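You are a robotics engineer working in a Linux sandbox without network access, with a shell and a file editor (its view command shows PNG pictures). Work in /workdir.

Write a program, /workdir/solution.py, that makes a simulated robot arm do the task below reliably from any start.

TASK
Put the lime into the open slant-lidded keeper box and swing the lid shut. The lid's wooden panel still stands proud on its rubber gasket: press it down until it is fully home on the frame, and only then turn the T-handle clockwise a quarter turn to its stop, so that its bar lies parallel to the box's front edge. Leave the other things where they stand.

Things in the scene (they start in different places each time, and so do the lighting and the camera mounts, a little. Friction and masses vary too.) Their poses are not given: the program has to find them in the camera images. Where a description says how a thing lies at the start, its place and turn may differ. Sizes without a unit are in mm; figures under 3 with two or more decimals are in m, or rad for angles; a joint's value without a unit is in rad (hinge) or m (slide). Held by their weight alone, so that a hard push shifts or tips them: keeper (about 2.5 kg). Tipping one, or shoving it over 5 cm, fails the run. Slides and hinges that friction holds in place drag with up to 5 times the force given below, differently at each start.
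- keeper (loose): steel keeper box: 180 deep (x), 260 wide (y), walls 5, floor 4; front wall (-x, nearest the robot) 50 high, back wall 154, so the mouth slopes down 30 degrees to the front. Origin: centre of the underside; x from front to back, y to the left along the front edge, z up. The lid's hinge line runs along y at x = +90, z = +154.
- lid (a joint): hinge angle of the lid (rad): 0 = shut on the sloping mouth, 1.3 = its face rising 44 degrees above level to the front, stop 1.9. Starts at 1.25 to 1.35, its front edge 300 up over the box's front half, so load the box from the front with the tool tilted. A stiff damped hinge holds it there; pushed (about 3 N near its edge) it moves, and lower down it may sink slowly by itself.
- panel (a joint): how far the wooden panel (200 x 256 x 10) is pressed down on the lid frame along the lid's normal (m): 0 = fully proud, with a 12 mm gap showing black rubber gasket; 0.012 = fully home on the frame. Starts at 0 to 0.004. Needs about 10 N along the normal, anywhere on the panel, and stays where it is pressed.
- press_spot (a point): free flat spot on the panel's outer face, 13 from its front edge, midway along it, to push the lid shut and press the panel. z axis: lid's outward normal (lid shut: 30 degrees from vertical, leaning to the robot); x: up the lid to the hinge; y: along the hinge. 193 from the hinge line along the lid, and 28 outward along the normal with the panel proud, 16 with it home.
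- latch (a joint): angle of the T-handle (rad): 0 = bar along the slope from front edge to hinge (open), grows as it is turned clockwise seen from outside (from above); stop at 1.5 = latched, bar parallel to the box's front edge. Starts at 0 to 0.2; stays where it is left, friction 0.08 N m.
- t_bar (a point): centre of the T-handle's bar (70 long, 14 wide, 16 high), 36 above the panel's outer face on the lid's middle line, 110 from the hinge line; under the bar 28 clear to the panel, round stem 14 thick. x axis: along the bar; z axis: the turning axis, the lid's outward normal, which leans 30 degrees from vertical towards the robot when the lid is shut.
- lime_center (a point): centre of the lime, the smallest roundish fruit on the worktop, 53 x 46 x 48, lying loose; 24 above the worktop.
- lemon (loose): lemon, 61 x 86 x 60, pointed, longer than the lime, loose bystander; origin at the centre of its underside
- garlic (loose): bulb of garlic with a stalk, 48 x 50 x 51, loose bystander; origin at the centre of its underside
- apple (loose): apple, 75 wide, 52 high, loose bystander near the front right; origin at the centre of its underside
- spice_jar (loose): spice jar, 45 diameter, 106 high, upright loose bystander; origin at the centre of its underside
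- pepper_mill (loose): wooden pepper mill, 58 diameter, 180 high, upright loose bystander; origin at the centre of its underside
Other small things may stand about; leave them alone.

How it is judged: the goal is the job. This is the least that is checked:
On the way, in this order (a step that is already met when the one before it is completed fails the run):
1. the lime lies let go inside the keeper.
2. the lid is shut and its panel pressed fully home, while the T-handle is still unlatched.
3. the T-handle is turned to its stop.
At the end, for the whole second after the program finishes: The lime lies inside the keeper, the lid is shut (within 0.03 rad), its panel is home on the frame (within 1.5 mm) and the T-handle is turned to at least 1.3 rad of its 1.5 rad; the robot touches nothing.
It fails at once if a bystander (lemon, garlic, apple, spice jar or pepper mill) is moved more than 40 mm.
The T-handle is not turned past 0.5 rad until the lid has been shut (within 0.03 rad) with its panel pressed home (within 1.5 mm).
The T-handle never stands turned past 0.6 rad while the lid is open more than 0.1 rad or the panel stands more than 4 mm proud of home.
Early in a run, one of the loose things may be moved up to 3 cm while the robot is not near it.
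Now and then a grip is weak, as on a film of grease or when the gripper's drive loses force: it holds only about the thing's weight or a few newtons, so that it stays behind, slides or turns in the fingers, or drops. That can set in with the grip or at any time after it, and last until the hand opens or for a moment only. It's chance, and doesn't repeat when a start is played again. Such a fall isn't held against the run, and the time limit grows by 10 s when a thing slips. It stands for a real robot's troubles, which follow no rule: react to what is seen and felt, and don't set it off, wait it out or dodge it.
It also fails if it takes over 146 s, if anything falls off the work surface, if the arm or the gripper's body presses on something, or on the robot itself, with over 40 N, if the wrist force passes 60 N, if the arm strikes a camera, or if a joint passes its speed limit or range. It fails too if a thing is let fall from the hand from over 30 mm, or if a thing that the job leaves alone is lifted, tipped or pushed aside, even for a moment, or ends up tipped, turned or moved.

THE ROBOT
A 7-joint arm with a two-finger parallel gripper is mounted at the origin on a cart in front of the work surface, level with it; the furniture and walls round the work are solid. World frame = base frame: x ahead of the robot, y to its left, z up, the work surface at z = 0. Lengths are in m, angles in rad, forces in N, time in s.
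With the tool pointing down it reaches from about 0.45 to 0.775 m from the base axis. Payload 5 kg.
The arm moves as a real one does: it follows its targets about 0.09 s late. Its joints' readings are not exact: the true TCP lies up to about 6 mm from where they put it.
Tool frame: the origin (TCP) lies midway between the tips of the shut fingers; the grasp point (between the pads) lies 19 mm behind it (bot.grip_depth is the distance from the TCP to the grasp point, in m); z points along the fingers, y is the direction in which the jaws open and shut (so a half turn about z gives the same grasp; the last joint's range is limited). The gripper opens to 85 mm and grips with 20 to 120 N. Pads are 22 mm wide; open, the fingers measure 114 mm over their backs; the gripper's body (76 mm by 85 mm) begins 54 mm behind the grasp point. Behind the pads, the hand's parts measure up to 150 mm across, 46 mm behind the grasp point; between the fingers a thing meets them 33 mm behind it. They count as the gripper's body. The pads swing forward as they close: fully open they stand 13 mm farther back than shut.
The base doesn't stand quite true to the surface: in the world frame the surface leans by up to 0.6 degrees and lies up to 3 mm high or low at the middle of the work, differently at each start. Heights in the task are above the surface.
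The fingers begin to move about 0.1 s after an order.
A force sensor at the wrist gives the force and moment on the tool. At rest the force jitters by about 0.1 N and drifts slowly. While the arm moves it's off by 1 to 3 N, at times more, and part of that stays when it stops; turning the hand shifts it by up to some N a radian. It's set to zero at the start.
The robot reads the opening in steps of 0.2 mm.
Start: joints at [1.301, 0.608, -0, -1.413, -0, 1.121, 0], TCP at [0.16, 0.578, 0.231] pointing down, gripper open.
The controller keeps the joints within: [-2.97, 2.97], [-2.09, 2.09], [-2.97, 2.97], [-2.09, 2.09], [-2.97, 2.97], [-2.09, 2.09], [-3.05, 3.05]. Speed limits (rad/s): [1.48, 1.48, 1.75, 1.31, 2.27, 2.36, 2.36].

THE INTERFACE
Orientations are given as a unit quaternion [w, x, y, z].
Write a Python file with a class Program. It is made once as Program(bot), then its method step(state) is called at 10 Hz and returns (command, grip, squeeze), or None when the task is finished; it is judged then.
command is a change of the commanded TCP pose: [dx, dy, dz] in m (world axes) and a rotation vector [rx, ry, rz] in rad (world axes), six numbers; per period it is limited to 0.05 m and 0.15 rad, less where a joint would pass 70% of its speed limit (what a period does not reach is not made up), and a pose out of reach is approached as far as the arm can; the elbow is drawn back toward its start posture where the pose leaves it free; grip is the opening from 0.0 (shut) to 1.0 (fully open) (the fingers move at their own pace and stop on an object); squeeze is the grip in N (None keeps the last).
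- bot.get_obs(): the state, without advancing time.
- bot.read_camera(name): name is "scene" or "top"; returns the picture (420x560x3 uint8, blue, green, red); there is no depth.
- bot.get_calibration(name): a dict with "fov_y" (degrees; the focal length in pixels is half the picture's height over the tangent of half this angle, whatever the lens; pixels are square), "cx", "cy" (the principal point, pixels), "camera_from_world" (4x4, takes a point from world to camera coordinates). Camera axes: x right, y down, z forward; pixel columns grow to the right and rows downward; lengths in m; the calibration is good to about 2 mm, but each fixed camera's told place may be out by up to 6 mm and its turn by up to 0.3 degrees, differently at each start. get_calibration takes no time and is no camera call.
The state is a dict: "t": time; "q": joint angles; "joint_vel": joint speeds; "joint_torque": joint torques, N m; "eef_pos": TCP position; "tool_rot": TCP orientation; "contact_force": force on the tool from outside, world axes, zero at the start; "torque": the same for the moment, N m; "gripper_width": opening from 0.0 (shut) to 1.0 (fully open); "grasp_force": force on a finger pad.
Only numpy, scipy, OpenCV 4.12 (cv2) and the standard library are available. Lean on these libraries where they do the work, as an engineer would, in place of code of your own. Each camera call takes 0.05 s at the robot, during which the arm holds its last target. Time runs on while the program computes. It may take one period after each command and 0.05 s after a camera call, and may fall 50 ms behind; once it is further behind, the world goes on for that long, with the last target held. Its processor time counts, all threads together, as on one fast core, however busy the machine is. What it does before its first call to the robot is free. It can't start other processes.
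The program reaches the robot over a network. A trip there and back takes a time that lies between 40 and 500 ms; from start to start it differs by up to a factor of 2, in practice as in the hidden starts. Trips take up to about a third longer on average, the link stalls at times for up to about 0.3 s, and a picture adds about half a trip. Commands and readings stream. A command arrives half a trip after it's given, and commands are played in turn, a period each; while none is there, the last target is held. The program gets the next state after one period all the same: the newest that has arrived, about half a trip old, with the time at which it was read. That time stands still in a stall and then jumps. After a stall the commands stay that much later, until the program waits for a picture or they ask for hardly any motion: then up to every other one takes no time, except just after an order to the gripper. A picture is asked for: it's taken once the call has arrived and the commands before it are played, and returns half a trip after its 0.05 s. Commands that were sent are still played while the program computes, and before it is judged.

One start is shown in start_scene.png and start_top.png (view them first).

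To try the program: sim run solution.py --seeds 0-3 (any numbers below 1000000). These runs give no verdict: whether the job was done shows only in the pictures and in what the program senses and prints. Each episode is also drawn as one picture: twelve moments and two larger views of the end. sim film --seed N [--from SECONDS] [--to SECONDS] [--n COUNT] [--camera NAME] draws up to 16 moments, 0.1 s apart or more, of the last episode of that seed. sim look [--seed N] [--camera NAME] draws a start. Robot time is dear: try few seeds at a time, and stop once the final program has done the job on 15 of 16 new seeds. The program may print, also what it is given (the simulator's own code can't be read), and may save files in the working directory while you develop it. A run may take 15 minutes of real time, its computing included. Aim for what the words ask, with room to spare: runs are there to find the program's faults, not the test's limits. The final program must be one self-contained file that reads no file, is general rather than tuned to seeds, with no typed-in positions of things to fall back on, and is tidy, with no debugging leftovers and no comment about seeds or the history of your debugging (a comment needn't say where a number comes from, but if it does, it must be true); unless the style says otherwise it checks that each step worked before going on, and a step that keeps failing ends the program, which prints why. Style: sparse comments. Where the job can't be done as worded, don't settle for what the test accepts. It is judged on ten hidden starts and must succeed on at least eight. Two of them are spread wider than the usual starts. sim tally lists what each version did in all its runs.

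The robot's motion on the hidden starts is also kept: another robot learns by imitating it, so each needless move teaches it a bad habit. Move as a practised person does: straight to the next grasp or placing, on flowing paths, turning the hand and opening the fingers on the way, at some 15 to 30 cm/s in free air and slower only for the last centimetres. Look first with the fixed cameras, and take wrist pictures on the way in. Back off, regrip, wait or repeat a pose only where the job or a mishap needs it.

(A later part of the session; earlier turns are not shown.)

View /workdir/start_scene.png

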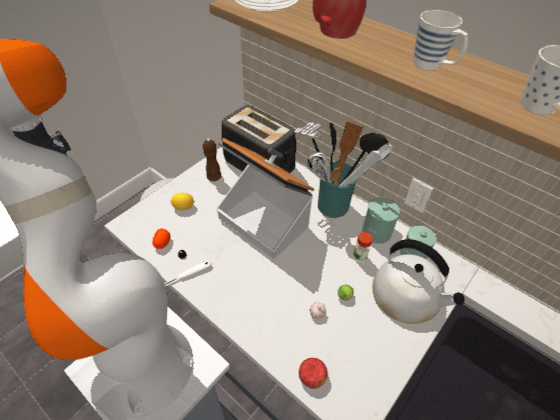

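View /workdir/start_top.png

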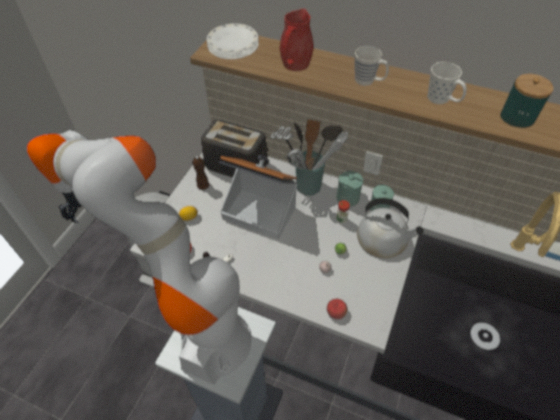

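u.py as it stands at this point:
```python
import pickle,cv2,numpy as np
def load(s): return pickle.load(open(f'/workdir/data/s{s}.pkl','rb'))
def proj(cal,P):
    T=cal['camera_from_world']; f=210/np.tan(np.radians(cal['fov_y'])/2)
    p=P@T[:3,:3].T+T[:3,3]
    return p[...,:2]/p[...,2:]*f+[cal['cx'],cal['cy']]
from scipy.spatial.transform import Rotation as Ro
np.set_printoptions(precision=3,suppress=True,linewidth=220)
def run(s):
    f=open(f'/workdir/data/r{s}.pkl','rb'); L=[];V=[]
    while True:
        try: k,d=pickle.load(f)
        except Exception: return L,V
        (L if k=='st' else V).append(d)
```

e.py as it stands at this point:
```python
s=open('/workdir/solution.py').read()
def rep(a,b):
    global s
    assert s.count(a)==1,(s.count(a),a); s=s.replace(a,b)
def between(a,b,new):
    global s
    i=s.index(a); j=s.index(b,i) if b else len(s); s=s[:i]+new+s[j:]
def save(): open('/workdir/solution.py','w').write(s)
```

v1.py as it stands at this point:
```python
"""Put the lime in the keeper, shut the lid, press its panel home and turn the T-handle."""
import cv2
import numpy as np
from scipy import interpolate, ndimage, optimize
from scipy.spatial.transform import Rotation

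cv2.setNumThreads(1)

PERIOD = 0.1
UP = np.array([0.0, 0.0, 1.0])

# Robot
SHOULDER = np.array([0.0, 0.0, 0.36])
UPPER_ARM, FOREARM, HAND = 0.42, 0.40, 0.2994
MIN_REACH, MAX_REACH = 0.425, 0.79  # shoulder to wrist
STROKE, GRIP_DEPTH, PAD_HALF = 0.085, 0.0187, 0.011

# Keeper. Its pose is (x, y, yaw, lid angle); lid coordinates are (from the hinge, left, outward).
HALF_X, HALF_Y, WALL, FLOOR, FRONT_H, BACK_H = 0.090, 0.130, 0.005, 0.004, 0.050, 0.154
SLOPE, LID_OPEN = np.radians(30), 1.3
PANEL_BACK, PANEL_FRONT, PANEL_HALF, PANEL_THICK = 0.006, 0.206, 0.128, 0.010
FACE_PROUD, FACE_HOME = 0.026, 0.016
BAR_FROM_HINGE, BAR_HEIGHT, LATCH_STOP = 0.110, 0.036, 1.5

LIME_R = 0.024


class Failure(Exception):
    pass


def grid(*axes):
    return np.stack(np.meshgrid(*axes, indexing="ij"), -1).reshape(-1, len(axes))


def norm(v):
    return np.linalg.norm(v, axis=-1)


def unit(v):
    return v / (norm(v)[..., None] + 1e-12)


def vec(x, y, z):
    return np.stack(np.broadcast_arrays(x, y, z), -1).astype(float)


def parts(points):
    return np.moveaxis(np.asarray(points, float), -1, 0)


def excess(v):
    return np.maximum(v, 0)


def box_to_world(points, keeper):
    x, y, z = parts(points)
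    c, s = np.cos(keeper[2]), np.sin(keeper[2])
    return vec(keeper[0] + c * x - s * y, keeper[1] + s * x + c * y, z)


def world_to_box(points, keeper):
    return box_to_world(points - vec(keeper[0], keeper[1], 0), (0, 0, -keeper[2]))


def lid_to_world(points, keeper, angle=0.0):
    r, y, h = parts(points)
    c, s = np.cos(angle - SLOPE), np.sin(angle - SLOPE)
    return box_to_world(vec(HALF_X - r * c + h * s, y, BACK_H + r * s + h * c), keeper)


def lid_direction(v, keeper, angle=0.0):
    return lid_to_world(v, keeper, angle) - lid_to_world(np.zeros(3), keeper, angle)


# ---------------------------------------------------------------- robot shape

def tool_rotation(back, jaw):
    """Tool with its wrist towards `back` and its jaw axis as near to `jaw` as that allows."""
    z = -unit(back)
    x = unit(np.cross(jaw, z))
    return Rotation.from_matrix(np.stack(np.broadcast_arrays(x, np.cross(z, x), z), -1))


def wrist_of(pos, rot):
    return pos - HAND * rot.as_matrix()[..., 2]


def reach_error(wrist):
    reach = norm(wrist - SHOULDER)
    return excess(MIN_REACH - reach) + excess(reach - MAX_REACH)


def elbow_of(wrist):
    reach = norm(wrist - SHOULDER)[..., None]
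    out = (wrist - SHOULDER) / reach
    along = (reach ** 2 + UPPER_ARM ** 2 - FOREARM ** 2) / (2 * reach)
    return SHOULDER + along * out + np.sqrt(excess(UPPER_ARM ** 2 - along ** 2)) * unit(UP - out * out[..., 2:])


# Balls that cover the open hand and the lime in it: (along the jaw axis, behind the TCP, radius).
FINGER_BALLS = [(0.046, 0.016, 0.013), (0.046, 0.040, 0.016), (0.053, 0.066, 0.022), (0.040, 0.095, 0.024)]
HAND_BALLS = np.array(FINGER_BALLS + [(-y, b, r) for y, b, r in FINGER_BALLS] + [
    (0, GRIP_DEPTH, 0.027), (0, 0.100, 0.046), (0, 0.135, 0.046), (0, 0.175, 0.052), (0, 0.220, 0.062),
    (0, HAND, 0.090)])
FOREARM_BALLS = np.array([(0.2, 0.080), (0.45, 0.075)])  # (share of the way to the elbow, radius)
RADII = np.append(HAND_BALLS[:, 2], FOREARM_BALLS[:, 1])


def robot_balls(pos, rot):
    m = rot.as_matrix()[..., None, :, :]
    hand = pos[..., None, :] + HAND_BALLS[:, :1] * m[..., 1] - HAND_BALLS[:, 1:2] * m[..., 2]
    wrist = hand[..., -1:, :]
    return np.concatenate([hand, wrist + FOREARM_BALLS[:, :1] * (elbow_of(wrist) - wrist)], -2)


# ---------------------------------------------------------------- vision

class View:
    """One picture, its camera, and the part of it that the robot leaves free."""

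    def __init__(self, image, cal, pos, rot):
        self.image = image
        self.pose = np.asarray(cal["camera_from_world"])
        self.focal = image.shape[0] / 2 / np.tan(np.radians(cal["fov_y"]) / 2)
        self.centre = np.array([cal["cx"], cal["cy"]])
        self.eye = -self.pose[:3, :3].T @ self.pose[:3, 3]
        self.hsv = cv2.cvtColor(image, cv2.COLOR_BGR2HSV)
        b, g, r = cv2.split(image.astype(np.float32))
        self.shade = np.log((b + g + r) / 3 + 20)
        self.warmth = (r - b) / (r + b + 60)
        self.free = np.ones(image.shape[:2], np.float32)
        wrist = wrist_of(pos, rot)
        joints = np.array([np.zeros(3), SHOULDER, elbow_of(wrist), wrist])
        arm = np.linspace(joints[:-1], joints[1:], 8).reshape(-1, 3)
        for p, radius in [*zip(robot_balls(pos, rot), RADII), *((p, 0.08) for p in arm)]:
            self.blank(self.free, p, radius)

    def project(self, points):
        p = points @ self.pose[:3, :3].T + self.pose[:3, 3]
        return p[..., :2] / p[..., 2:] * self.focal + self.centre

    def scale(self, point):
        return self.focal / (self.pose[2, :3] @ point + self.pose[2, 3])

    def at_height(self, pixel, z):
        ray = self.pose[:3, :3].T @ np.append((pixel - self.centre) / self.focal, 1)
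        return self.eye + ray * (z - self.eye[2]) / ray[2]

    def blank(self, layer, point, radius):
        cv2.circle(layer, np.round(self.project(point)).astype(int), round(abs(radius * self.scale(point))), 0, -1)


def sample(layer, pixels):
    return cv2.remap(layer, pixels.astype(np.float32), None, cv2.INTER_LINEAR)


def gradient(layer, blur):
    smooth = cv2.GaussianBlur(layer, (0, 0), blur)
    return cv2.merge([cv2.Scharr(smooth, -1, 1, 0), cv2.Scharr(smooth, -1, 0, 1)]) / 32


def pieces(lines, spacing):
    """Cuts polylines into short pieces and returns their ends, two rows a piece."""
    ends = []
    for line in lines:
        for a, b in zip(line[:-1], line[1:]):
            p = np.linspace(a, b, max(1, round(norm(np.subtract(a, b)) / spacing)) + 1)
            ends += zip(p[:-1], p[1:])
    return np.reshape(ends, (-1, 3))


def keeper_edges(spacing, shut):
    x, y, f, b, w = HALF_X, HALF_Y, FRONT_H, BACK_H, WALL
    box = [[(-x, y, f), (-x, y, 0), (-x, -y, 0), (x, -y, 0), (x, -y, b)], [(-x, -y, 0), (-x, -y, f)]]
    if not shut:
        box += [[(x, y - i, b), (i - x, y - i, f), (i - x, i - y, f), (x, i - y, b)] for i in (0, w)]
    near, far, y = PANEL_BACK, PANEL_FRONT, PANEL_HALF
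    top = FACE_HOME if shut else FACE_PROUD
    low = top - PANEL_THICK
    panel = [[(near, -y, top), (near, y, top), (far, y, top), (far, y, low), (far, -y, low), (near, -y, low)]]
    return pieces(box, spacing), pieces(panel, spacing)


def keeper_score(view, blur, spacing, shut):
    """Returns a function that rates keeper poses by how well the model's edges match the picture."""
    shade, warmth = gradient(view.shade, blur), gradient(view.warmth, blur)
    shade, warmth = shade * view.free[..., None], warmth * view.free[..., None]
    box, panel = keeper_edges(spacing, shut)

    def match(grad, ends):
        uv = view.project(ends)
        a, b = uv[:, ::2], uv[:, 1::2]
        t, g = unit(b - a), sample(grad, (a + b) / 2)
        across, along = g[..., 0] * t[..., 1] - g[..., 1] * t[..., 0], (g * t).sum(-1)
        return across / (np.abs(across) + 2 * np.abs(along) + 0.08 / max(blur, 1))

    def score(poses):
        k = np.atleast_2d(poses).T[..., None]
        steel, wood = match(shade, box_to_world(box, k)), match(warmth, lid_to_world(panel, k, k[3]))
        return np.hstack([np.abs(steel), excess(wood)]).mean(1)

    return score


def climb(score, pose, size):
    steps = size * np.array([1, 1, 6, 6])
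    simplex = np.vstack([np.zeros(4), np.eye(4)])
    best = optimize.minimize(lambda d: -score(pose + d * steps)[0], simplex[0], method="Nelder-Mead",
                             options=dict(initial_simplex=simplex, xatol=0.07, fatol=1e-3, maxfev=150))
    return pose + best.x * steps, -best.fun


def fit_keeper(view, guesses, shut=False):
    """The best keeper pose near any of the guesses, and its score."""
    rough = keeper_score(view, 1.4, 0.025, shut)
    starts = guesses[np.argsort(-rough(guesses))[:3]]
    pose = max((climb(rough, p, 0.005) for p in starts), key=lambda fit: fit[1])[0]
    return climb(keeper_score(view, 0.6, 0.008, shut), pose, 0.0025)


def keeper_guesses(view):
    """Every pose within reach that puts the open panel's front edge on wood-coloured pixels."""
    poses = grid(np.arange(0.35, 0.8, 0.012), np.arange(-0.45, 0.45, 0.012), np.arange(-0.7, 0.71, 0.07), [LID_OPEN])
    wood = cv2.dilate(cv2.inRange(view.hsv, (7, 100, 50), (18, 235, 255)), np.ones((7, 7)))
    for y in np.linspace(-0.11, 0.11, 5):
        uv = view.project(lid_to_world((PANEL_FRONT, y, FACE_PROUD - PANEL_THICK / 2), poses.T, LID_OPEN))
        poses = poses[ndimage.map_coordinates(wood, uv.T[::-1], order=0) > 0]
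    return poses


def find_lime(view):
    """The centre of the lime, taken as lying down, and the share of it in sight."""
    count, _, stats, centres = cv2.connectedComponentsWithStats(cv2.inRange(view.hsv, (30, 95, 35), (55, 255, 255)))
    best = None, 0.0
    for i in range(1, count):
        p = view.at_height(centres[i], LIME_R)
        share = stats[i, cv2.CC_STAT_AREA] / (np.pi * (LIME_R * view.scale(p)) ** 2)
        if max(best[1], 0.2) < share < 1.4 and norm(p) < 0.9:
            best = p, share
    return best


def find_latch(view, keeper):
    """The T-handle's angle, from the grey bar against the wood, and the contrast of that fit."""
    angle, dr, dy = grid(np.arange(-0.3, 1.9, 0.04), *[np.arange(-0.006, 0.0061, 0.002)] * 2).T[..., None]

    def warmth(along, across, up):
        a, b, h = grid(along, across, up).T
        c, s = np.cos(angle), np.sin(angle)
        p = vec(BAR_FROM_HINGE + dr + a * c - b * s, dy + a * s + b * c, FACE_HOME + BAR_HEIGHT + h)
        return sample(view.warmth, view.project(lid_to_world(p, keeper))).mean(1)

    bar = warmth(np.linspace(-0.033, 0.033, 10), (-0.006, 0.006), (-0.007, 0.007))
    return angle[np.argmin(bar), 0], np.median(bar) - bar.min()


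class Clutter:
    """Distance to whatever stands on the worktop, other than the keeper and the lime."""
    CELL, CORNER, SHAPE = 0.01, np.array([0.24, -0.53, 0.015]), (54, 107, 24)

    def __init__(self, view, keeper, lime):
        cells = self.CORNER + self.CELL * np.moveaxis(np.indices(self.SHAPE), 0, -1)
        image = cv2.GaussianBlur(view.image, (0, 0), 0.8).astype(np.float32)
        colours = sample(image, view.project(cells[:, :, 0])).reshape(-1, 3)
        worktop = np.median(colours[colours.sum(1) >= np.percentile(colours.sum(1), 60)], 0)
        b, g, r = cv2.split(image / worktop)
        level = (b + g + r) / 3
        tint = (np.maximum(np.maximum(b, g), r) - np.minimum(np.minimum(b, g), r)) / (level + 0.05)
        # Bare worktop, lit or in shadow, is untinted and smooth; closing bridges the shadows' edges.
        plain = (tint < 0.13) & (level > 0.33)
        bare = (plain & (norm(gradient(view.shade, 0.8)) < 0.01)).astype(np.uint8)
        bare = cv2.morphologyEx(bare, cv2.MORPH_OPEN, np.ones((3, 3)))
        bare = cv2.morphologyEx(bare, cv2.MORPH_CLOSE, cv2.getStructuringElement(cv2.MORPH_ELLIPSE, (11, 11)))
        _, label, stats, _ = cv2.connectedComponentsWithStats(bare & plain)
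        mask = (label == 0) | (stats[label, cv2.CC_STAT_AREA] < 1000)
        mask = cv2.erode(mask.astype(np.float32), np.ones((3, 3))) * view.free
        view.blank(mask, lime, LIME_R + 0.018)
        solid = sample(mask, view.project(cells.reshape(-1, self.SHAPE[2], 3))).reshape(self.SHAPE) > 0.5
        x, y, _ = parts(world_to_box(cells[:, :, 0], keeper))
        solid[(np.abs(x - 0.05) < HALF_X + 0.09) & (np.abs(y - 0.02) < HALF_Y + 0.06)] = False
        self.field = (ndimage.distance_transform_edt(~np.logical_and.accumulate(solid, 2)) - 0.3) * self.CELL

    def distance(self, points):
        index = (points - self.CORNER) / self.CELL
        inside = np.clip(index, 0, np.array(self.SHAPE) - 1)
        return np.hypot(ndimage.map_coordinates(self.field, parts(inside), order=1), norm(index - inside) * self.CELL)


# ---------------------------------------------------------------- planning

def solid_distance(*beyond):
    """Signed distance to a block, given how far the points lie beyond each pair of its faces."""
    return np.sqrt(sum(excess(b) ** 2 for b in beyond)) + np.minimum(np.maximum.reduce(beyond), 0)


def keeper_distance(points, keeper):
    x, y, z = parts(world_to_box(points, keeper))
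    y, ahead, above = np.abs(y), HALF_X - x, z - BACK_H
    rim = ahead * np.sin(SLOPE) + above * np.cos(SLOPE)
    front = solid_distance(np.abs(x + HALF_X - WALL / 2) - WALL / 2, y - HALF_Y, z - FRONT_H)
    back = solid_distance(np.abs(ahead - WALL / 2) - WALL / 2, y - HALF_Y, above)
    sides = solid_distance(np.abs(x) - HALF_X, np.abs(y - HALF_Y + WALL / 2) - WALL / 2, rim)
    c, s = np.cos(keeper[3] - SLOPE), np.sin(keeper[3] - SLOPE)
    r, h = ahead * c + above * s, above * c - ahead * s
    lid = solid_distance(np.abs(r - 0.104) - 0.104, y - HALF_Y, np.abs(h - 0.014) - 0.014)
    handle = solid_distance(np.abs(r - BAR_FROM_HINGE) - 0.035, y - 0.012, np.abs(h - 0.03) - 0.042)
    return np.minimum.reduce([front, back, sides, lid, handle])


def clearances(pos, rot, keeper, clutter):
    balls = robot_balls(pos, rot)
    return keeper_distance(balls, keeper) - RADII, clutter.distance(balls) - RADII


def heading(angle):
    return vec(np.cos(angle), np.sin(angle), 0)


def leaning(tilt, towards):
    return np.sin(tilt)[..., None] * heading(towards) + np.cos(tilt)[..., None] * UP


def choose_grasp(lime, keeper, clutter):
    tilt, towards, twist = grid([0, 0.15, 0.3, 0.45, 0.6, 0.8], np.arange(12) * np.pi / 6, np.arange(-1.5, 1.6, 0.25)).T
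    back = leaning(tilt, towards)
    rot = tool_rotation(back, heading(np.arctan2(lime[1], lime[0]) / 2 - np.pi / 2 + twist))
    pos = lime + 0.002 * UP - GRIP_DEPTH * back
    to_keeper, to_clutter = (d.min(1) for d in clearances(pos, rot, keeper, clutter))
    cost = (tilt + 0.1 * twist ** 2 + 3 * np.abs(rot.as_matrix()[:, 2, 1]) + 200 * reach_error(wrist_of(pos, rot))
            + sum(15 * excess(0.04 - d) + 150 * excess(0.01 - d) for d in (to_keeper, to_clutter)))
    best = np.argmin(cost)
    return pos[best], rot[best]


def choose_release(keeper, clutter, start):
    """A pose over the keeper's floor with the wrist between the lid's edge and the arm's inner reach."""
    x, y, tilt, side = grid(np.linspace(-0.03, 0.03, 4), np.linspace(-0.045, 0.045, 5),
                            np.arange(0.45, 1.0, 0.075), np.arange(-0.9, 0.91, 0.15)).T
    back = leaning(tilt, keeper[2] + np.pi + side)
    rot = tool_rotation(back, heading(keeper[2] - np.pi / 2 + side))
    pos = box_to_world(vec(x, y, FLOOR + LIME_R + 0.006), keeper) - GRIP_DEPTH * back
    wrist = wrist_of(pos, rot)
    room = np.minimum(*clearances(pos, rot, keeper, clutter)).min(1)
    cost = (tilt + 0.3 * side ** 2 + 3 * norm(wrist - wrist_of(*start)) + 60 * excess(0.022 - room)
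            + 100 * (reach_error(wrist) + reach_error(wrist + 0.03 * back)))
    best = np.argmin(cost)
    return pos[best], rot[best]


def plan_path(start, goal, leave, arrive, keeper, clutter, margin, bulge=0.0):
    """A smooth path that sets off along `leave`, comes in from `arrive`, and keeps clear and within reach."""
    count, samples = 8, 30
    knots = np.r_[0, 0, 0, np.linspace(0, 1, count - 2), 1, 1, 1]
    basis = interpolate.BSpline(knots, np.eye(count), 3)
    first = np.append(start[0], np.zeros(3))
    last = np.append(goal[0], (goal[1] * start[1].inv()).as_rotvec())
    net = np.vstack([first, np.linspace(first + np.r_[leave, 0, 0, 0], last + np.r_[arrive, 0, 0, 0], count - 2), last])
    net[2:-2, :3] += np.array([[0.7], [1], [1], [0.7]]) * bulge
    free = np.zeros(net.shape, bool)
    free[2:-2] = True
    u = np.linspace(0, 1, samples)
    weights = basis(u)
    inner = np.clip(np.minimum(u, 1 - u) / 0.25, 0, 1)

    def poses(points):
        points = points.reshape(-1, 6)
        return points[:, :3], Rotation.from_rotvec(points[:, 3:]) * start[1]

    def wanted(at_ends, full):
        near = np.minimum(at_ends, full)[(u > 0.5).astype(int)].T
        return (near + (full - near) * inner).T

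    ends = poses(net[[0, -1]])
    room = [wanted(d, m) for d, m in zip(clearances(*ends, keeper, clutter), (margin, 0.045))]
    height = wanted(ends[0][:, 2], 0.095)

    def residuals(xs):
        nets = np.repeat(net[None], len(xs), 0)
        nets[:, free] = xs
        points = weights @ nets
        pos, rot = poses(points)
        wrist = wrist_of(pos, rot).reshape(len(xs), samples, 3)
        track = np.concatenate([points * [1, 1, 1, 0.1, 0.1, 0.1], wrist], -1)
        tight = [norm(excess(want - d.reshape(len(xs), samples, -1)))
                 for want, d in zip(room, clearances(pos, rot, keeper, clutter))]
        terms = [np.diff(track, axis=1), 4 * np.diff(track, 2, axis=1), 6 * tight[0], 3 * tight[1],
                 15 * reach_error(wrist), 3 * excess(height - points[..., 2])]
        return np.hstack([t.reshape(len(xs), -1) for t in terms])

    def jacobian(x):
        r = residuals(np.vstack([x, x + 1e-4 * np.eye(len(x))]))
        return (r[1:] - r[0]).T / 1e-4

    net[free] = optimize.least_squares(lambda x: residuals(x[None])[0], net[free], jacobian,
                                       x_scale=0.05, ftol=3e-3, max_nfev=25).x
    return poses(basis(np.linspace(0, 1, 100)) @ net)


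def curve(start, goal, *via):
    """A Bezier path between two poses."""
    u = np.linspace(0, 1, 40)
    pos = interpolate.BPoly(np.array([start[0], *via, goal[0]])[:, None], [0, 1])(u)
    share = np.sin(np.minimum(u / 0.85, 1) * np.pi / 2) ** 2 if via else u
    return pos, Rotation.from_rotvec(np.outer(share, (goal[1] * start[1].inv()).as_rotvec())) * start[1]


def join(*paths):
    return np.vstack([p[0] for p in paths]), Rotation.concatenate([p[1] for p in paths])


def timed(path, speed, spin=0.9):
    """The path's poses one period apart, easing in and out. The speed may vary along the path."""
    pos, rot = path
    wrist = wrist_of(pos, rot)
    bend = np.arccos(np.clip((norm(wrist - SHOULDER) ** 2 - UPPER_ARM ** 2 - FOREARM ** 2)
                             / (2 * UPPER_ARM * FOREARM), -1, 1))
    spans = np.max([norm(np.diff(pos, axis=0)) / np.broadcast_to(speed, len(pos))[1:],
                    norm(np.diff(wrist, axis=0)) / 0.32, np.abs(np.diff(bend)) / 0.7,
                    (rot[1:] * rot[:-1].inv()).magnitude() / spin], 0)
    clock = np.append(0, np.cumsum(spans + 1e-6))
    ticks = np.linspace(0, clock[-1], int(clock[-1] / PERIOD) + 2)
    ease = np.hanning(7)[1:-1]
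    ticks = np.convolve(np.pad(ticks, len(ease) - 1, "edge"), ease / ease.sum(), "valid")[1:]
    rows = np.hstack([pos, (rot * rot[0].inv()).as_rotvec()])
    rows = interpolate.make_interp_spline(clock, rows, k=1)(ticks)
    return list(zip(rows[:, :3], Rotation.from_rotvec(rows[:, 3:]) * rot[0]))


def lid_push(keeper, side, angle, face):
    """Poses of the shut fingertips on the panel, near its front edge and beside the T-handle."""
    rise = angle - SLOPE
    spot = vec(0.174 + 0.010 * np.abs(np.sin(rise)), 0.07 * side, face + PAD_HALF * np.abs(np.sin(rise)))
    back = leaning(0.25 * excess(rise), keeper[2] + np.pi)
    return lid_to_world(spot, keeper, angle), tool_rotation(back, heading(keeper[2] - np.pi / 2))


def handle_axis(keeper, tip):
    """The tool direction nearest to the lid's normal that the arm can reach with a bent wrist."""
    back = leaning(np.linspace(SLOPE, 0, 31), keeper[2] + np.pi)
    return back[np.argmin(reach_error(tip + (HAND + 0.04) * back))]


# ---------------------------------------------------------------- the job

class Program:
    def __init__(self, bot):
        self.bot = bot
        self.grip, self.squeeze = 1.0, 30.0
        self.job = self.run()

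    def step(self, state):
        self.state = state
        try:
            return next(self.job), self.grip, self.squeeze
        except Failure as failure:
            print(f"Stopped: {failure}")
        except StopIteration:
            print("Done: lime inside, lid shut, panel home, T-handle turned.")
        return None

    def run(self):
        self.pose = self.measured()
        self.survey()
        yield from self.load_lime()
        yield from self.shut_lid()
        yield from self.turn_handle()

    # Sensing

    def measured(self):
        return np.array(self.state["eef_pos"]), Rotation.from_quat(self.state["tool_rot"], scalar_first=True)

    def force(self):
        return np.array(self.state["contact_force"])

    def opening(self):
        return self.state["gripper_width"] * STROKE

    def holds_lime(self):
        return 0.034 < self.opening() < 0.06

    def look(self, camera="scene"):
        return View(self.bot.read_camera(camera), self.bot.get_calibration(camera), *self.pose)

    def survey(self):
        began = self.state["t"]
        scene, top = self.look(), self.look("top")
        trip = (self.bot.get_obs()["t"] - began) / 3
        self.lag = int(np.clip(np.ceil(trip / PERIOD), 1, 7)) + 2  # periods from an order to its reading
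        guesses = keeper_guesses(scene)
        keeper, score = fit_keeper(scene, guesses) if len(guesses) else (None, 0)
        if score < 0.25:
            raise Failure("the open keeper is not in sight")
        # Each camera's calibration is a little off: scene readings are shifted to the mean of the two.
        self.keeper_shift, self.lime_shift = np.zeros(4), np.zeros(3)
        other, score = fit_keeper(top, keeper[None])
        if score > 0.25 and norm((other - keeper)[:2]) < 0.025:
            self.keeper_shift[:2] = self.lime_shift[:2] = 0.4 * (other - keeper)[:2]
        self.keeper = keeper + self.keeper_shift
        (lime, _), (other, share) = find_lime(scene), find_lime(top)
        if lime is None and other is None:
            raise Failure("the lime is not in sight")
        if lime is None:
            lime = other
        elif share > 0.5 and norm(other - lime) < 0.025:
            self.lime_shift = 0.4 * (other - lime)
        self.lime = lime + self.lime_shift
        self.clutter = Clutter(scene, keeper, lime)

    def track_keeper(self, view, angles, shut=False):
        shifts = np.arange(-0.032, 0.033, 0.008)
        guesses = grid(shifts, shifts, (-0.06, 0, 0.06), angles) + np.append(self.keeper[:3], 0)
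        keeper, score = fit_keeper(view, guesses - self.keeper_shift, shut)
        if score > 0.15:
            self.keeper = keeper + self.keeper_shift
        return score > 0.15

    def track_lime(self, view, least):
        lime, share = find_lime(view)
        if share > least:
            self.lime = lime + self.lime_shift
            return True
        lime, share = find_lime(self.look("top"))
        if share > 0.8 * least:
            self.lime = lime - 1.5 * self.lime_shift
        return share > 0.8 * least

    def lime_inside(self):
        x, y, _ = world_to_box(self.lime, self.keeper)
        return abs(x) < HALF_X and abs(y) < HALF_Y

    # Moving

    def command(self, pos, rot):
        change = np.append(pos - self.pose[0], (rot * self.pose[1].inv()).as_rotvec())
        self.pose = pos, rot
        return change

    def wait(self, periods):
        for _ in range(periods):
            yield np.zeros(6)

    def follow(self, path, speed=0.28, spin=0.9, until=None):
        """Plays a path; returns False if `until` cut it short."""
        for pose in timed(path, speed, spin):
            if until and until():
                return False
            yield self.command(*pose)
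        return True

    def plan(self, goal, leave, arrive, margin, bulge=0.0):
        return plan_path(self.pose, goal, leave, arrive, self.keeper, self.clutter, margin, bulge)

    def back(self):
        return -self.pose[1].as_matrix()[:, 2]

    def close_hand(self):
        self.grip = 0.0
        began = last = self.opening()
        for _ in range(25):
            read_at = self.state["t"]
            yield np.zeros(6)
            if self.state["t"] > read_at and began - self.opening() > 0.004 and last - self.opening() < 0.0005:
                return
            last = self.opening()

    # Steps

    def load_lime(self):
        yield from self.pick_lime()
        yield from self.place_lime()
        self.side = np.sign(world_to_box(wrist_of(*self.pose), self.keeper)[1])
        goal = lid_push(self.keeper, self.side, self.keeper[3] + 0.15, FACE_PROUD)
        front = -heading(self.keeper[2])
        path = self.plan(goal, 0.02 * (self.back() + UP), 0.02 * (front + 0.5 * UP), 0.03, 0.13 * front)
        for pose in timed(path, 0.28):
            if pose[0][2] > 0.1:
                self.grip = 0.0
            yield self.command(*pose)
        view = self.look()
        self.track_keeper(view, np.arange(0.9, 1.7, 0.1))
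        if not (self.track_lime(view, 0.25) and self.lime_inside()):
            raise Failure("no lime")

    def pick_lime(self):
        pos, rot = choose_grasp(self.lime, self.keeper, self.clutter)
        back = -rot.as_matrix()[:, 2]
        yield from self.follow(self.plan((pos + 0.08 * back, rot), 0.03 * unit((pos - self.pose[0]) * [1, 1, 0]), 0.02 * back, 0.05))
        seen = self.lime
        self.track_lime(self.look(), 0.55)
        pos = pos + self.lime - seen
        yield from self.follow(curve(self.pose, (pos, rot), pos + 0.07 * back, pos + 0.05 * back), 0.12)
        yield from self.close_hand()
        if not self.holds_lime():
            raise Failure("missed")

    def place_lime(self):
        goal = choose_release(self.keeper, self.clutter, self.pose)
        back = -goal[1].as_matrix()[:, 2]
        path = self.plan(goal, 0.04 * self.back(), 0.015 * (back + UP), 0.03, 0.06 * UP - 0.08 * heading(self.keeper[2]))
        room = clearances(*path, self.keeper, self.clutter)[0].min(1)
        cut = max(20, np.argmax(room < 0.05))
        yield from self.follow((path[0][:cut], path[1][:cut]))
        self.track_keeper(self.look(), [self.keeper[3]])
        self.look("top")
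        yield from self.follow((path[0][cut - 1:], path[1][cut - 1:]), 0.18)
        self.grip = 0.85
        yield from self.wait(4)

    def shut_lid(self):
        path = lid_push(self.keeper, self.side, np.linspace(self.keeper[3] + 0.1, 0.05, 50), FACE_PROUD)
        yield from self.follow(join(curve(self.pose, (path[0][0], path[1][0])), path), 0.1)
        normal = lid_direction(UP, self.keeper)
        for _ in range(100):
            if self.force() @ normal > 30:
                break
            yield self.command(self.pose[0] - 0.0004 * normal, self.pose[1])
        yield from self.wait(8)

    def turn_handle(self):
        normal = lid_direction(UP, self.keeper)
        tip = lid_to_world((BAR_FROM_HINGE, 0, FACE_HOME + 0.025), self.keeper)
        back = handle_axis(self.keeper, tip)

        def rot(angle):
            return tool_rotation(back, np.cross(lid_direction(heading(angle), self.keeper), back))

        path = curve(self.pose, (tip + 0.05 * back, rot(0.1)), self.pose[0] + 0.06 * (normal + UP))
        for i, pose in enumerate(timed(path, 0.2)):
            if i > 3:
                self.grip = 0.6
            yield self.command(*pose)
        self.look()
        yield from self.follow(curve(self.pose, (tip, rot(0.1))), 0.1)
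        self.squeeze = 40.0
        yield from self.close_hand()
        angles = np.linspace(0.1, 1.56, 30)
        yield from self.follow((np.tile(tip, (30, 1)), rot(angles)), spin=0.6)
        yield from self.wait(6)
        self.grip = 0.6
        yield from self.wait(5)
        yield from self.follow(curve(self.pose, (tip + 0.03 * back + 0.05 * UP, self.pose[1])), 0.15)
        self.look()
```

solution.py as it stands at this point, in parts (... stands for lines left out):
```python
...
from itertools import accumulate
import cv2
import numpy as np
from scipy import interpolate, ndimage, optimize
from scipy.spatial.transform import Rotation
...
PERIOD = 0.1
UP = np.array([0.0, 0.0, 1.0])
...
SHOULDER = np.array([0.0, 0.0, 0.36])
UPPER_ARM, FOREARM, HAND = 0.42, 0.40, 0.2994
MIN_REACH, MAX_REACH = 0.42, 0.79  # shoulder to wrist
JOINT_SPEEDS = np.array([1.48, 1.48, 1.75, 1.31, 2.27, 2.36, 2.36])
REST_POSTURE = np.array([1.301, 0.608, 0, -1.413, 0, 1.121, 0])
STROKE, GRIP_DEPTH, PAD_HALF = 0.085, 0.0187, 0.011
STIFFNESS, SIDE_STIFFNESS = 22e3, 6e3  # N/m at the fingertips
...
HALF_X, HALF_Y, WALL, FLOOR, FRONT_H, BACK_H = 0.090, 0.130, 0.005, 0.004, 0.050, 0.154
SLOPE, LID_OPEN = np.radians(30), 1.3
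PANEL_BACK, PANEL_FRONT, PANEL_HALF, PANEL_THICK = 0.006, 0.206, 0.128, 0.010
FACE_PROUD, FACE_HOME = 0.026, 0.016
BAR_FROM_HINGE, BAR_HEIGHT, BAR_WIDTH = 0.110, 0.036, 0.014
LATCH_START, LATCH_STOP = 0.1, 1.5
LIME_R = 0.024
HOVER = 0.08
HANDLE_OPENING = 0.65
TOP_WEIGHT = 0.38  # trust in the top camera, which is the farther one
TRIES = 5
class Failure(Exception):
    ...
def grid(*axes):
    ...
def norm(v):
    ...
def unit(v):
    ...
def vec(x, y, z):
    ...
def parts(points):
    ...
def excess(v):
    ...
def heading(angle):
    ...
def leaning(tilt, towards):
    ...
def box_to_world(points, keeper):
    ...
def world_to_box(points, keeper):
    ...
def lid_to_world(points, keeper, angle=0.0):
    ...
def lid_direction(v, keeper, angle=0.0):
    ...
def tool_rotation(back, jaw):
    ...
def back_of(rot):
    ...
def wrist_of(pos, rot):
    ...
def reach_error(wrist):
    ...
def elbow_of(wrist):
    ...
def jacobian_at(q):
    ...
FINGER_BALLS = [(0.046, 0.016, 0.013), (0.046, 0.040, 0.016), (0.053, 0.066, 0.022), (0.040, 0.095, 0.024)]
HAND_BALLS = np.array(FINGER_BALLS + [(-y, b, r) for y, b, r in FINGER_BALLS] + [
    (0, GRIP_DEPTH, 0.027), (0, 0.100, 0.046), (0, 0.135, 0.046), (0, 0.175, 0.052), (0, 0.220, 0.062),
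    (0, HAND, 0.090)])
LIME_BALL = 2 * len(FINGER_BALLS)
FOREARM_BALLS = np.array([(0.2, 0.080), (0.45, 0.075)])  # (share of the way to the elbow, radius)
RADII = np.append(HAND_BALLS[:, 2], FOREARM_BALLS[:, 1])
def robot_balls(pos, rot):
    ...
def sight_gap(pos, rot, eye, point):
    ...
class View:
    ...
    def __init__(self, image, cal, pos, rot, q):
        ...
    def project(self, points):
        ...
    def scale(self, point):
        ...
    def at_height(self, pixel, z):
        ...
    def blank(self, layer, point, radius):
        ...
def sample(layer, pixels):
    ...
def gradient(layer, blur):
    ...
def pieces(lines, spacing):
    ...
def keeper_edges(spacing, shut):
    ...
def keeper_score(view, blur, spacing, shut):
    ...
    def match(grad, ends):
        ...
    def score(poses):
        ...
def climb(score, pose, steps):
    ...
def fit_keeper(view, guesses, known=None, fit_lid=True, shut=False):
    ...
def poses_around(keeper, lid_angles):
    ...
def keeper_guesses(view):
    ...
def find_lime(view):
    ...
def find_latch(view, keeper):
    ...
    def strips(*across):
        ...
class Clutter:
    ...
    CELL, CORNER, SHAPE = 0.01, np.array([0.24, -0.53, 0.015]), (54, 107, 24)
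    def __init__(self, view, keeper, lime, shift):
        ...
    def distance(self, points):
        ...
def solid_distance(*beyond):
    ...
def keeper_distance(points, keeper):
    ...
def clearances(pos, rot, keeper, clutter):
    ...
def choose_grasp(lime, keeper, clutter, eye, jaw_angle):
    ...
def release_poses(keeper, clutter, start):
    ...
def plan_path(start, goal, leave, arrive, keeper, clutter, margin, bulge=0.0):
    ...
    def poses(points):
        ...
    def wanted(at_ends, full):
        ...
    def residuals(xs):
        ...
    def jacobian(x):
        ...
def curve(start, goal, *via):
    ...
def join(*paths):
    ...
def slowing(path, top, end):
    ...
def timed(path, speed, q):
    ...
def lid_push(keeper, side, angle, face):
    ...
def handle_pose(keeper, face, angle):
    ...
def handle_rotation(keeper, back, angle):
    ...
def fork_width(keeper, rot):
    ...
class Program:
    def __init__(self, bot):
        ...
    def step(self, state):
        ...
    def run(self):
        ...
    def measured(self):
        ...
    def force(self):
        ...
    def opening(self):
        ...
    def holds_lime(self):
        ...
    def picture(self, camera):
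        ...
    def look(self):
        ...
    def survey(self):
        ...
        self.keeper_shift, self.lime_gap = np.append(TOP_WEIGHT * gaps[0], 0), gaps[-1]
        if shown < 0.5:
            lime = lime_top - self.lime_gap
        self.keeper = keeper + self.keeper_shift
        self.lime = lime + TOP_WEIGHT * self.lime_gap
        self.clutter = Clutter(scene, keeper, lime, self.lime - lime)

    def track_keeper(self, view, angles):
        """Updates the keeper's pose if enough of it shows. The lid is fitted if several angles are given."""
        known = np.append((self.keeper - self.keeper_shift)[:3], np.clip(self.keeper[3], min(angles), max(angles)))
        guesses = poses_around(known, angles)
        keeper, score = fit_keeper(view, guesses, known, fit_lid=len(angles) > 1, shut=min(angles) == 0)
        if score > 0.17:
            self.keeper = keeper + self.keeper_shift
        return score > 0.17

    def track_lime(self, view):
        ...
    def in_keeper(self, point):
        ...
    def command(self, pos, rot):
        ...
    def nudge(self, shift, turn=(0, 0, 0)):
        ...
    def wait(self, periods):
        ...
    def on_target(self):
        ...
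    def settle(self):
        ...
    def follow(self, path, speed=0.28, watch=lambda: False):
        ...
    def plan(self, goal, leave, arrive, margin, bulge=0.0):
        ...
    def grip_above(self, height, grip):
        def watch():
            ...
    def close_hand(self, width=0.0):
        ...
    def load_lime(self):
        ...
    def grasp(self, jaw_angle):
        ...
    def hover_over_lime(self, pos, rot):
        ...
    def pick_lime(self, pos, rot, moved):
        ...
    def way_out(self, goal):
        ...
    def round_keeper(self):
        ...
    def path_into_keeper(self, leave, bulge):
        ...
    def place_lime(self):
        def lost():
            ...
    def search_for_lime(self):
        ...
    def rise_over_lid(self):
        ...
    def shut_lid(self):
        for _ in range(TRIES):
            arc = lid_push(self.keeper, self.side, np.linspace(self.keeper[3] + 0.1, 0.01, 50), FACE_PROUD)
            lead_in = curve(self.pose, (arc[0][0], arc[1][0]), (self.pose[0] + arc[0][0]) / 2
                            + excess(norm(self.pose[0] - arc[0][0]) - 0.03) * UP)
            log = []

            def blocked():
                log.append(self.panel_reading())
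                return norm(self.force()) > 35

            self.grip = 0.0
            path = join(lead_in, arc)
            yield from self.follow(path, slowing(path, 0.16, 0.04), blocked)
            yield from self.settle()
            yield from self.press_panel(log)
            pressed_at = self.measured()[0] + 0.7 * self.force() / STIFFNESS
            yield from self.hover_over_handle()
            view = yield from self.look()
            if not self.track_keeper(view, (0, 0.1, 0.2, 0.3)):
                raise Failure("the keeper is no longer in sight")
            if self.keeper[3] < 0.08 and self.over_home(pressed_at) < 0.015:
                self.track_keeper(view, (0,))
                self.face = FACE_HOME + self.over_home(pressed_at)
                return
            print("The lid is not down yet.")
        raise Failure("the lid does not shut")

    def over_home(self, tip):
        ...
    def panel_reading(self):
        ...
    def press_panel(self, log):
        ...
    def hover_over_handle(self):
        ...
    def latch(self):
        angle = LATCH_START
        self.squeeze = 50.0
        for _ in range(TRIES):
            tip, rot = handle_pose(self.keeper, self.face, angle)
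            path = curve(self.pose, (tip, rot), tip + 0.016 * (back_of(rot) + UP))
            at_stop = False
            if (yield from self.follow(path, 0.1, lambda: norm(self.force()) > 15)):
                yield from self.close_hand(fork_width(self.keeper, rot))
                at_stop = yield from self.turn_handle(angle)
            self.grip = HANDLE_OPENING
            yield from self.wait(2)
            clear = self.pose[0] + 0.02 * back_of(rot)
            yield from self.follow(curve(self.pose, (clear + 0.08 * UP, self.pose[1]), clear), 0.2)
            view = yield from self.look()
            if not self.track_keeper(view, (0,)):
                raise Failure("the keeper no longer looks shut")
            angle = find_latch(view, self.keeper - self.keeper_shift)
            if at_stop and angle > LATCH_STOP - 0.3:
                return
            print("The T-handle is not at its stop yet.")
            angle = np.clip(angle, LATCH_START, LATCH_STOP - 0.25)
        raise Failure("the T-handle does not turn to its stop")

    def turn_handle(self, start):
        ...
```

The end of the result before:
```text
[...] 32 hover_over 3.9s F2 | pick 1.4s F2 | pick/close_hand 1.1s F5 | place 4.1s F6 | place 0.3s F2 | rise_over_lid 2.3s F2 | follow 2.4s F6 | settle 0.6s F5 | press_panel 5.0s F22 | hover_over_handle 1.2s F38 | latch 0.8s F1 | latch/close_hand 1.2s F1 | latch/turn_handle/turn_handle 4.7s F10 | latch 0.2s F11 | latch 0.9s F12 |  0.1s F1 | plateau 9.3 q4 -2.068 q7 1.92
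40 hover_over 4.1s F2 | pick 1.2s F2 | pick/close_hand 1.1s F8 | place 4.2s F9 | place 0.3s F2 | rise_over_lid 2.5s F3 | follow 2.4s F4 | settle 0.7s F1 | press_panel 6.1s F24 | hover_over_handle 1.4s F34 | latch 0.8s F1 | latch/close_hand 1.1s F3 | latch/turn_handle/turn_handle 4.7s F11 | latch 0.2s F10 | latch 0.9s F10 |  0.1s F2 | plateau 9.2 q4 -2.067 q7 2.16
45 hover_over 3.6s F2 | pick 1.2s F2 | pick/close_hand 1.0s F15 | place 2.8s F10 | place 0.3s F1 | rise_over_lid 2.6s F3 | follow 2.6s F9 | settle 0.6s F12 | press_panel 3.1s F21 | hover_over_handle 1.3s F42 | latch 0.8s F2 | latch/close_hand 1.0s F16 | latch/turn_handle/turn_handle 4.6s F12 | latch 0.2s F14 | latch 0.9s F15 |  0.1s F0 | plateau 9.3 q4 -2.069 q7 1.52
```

```bash
cd /workdir; python3 - <<'E'
from u import *; from solution import *
def W(v): return View(v['im'],v['cal'],v['pos'],Ro.from_quat(v['rot']),v['q'])
for s in [*range(20),30,32,40,45]:
    L,V=run(s); true=[d['keeper'] for d in L if d['ph'].startswith('shut_lid')][1]
    for v in V[2:]:
        if v['cam']!='scene' or v['t']>13 or v['pos'][2]>.3: continue
        w=W(v); k=v['keeper']-v['shift']; p,sc=fit_keeper(w,poses_around(k,k[3:]),k,False)
        if sc<.2: print(s,'%.1f sc %.3f'%(v['t'],sc),'moved',((true-v['keeper'])*1e3).round()[:2],'err',((p+v['shift']-true)*1e3).round()[:3])
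E
cat > chk.py <<'E'
from u import *; from solution import *; import sys
def W(v): return View(v['im'],v['cal'],v['pos'],Ro.from_quat(v['rot']),v['q'])
def chroma(w):
    f=cv2.GaussianBlur(w.image,(0,0),.8).astype(np.float32)+15; return f/f.sum(2,keepdims=True)
for s in sys.argv[1:]:
    L,V=run(s); a=W(V[0]); ca=chroma(a); bs=[W(v) for v in V if v['cam']=='scene'][:-4:-1]
    base=np.median(ca[280:330,230:330].reshape(-1,3),0); m=(norm(ca-base)>.014).astype(np.uint8)
    n,lab,st,c=cv2.connectedComponentsWithStats(cv2.morphologyEx(m,cv2.MORPH_OPEN,np.ones((3,3)))); o=[]
    for i in range(1,n):
        p=a.at_height(c[i],.03); x,y,w,h,ar=st[i]
        if not(40<ar<1200 and .22<p[0]<.74 and -.52<p[1]<.58) or norm(p-find_lime(a)[0])<.03 or norm(p[:2]-L[1]['keeper'][:2])<.19 or y+h+8>420: continue
        for b in bs:
            if b.free[y:y+h,x:x+w].mean()>.97:
                r=cv2.matchTemplate(chroma(b)[y-8:y+h+8,x-8:x+w+8],ca[y-2:y+h+2,x-2:x+w+2],cv2.TM_CCOEFF_NORMED); _,q,_,l=cv2.minMaxLoc(r)
                o.append('(%.2f,%.2f):%d,%d%s'%(p[0],p[1],l[0]-6,l[1]-6,'?' if q<.75 else '')); break
        else: o.append('(%.2f,%.2f):hid'%(p[0],p[1]))
    print(s,*o)
E
python3 chk.py 2 3 6 12 13 14 15 16 17 18 19 28 29 30 32 40 45
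```

```text
5 6.7 sc 0.130 moved [1. 0.] err [-1.  0. -0.]
5 7.5 sc 0.129 moved [1. 0.] err [-2.  0.  2.]
6 5.4 sc 0.182 moved [ 0. -0.] err [-4. -1. -8.]
8 6.8 sc 0.075 moved [3. 1.] err [-27. -32.  -6.]
8 7.7 sc 0.075 moved [3. 1.] err [-27. -33.  -8.]
9 4.9 sc 0.125 moved [-0.  0.] err [-1.  2. 14.]
9 5.3 sc 0.126 moved [-0.  0.] err [-1.  3. 15.]
9 8.9 sc 0.121 moved [-0.  0.] err [-2. -0. 43.]
12 5.3 sc 0.150 moved [-0. -1.] err [ -0.   1. -16.]
12 5.7 sc 0.147 moved [-0. -1.] err [  0.   1. -16.]
14 5.8 sc 0.072 moved [-12.   6.] err [-3.  1. 22.]
14 9.8 sc 0.156 moved [-12.   6.] err [ -8.  -4. -24.]
15 5.6 sc 0.190 moved [ 0. -0.] err [  0.   1. -11.]
15 6.1 sc 0.190 moved [-0. -1.] err [  0.   1. -11.]
30 5.1 sc 0.181 moved [-20.  20.] err [-0.  1.  1.]
40 6.4 sc 0.185 moved [-23.  10.] err [ -7. -11. -12.]
45 5.8 sc 0.164 moved [ -2. -27.] err [-9. -3. -8.]
45 9.6 sc 0.142 moved [ -2. -27.] err [-9. -2.  2.]
2 (0.70,0.38):0,0 (0.43,0.37):0,0 (0.68,-0.16):0,0 (0.28,0.29):0,0 (0.29,0.20):0,0 (0.56,-0.42):0,0 (0.41,-0.23):0,0 (0.27,-0.40):0,0
3 (0.64,0.43):0,0 (0.28,0.28):0,0 (0.29,0.18):0,0 (0.64,-0.38):0,0 (0.57,-0.43):0,0 (0.38,-0.24):0,0 (0.45,-0.38):0,0 (0.29,-0.38):0,0
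6 (0.64,0.45):0,0 (0.71,0.38):0,0 (0.42,0.38):0,0 (0.67,-0.21):0,0 (0.29,0.20):0,0 (0.57,-0.42):0,0 (0.44,-0.23):0,0 (0.28,-0.32):0,0
12 (0.65,0.40):0,0 (0.68,0.28):0,0 (0.42,0.35):0,0 (0.70,-0.15):0,0 (0.28,0.28):0,0 (0.29,0.19):0,0 (0.65,-0.39):0,0 (0.57,-0.43):0,0 (0.45,-0.36):0,0 (0.28,-0.37):0,0
13 (0.62,0.44):0,0 (0.41,0.35):0,0 (0.28,0.29):0,0 (0.29,0.19):0,0 (0.57,-0.43):0,0 (0.46,-0.36):0,0 (0.32,-0.34):0,0
14 (0.67,0.46):hid (0.44,0.37):0,0 (0.28,0.29):0,0 (0.29,0.20):0,0 (0.57,-0.42):0,0 (0.41,-0.23):0,0 (0.30,-0.36):0,0
15 (0.68,0.43):0,0 (0.71,0.38):0,0? (0.43,0.36):0,0 (0.74,-0.16):0,0 (0.28,0.28):0,0 (0.29,0.19):0,0 (0.63,-0.39):0,0 (0.56,-0.43):0,0? (0.41,-0.25):0,0 (0.29,-0.32):0,0
16 (0.64,0.57):hid (0.58,0.51):-1,1 (0.42,0.37):0,0 (0.29,0.29):0,0 (0.29,0.19):0,0 (0.59,-0.41):0,0 (0.42,-0.36):0,0 (0.27,-0.34):0,0
17 (0.28,0.29):0,0 (0.29,0.19):0,0 (0.39,-0.24):0,0 (0.44,-0.38):0,0 (0.30,-0.44):0,0
18 (0.63,0.44):0,0 (0.71,0.37):1,0? (0.58,-0.42):0,0 (0.44,-0.24):0,0 (0.43,-0.38):0,0 (0.26,-0.35):0,0
19 (0.62,0.39):0,1 (0.42,0.36):0,0 (0.28,0.29):0,0 (0.28,0.19):0,0 (0.56,-0.43):0,0 (0.42,-0.36):0,0 (0.25,-0.40):0,0
28 (0.65,0.45):0,0? (0.71,0.39):4,3 (0.67,-0.21):0,0 (0.28,0.29):0,0 (0.56,-0.42):0,0 (0.37,-0.24):0,0 (0.44,-0.36):0,0 (0.30,-0.38):0,0
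29 (0.64,0.47):0,0 (0.69,-0.20):0,0 (0.29,0.28):0,0 (0.30,0.19):0,0 (0.64,-0.39):-1,0 (0.58,-0.43):0,0 (0.40,-0.25):0,0 (0.42,-0.38):0,0 (0.25,-0.36):0,0
30 (0.64,0.40):0,0 (0.45,0.35):0,0 (0.29,0.28):0,0 (0.29,0.19):0,0 (0.57,-0.43):0,0 (0.44,-0.37):0,0 (0.26,-0.38):0,0
32 (0.64,0.45):0,0 (0.43,0.36):0,0 (0.28,0.28):0,0 (0.28,0.19):0,0 (0.56,-0.43):0,0 (0.41,-0.22):0,0 (0.24,-0.40):0,0
40 (0.63,0.45):0,0 (0.44,0.35):0,0 (0.29,0.30):0,0 (0.29,0.20):0,0 (0.58,-0.42):0,0 (0.63,-0.37):0,0 (0.43,-0.22):0,0 (0.27,-0.37):0,0
45 (0.63,0.45):1,6? (0.44,0.37):0,0 (0.69,-0.15):0,0 (0.28,0.30):0,0 (0.28,0.20):0,0 (0.56,-0.42):0,0 (0.43,-0.36):0,0 (0.28,-0.39):0,0
```

```bash
cd /workdir; python3 - <<'E'
from e import *
rep('''        keeper, score = fit_keeper(view, guesses, known, fit_lid=len(angles) > 1, shut=min(angles) == 0)
        if score > 0.17:
            self.keeper = keeper + self.keeper_shift
        return score > 0.17
''','''        keeper, score = fit_keeper(view, guesses, known, fit_lid=len(angles) > 1, shut=shut)
        found = score > (0.2 if shut else 0.125)
        if found:
            self.keeper = keeper + self.keeper_shift
        return found
''')
rep("def track_keeper(self, view, angles):","def track_keeper(self, view, angles, shut=False):")
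rep("(view, (0, 0.1, 0.2, 0.3))","(view, (0, 0.1, 0.2, 0.3), shut=True)")
rep("self.track_keeper(view, (0,))\n","self.track_keeper(view, (0,), shut=True)\n")
rep("self.track_keeper(view, (0,)):","self.track_keeper(view, (0,), shut=True):")
save()
s=open('dbg.txt').read().replace("track_keeper(s,v,a)","track_keeper(s,v,a,**kw)").replace("track_keeper(v,a)","track_keeper(v,a,**kw)"); open('dbg.txt','w').write(s)
from u import *
rows=[]
for k in (0,-1):
    r=[]
    for s in (16,19,28,45):
        im=cv2.resize(run(s)[1][k]['im'][110:210,160:260],None,fx=4,fy=4,interpolation=cv2.INTER_CUBIC); im[::40,::4]=im[::4,::40]=(0,255,0); r.append(im)
    rows.append(np.hstack(r))
cv2.imwrite('a.png',np.vstack(rows))
E
sed -n '1,/^class Program/p' solution.py | head -60; awk 'length>120' solution.py
```

View /workdir/a.png

```text
"""Put the lime in the keeper, shut the lid, press its panel home and turn the T-handle."""
from itertools import accumulate

import cv2
import numpy as np
from scipy import interpolate, ndimage, optimize
from scipy.spatial.transform import Rotation

cv2.setNumThreads(1)

PERIOD = 0.1
UP = np.array([0.0, 0.0, 1.0])

# Robot
SHOULDER = np.array([0.0, 0.0, 0.36])
UPPER_ARM, FOREARM, HAND = 0.42, 0.40, 0.2994
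MIN_REACH, MAX_REACH = 0.42, 0.79  # shoulder to wrist
JOINT_SPEEDS = np.array([1.48, 1.48, 1.75, 1.31, 2.27, 2.36, 2.36])
REST_POSTURE = np.array([1.301, 0.608, 0, -1.413, 0, 1.121, 0])
STROKE, GRIP_DEPTH, PAD_HALF = 0.085, 0.0187, 0.011
STIFFNESS, SIDE_STIFFNESS = 22e3, 6e3  # N/m at the fingertips

# Keeper. Its pose is (x, y, yaw, lid angle); lid coordinates are (from the hinge, left, outward).
HALF_X, HALF_Y, WALL, FLOOR, FRONT_H, BACK_H = 0.090, 0.130, 0.005, 0.004, 0.050, 0.154
SLOPE, LID_OPEN = np.radians(30), 1.3
PANEL_BACK, PANEL_FRONT, PANEL_HALF, PANEL_THICK = 0.006, 0.206, 0.128, 0.010
FACE_PROUD, FACE_HOME = 0.026, 0.016
BAR_FROM_HINGE, BAR_HEIGHT, BAR_WIDTH = 0.110, 0.036, 0.014
LATCH_START, LATCH_STOP = 0.1, 1.5

LIME_R = 0.024
HOVER = 0.08
HANDLE_OPENING = 0.65
TOP_WEIGHT = 0.38  # trust in the top camera, which is the farther one
TRIES = 5


class Failure(Exception):
    pass


def grid(*axes):
    return np.stack(np.meshgrid(*axes, indexing="ij"), -1).reshape(-1, len(axes))


def norm(v):
    return np.linalg.norm(v, axis=-1)


def unit(v):
    return v / (norm(v)[..., None] + 1e-12)


def vec(x, y, z):
    return np.stack(np.broadcast_arrays(x, y, z), -1).astype(float)


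def parts(points):
    return np.moveaxis(np.asarray(points, float), -1, 0)
```

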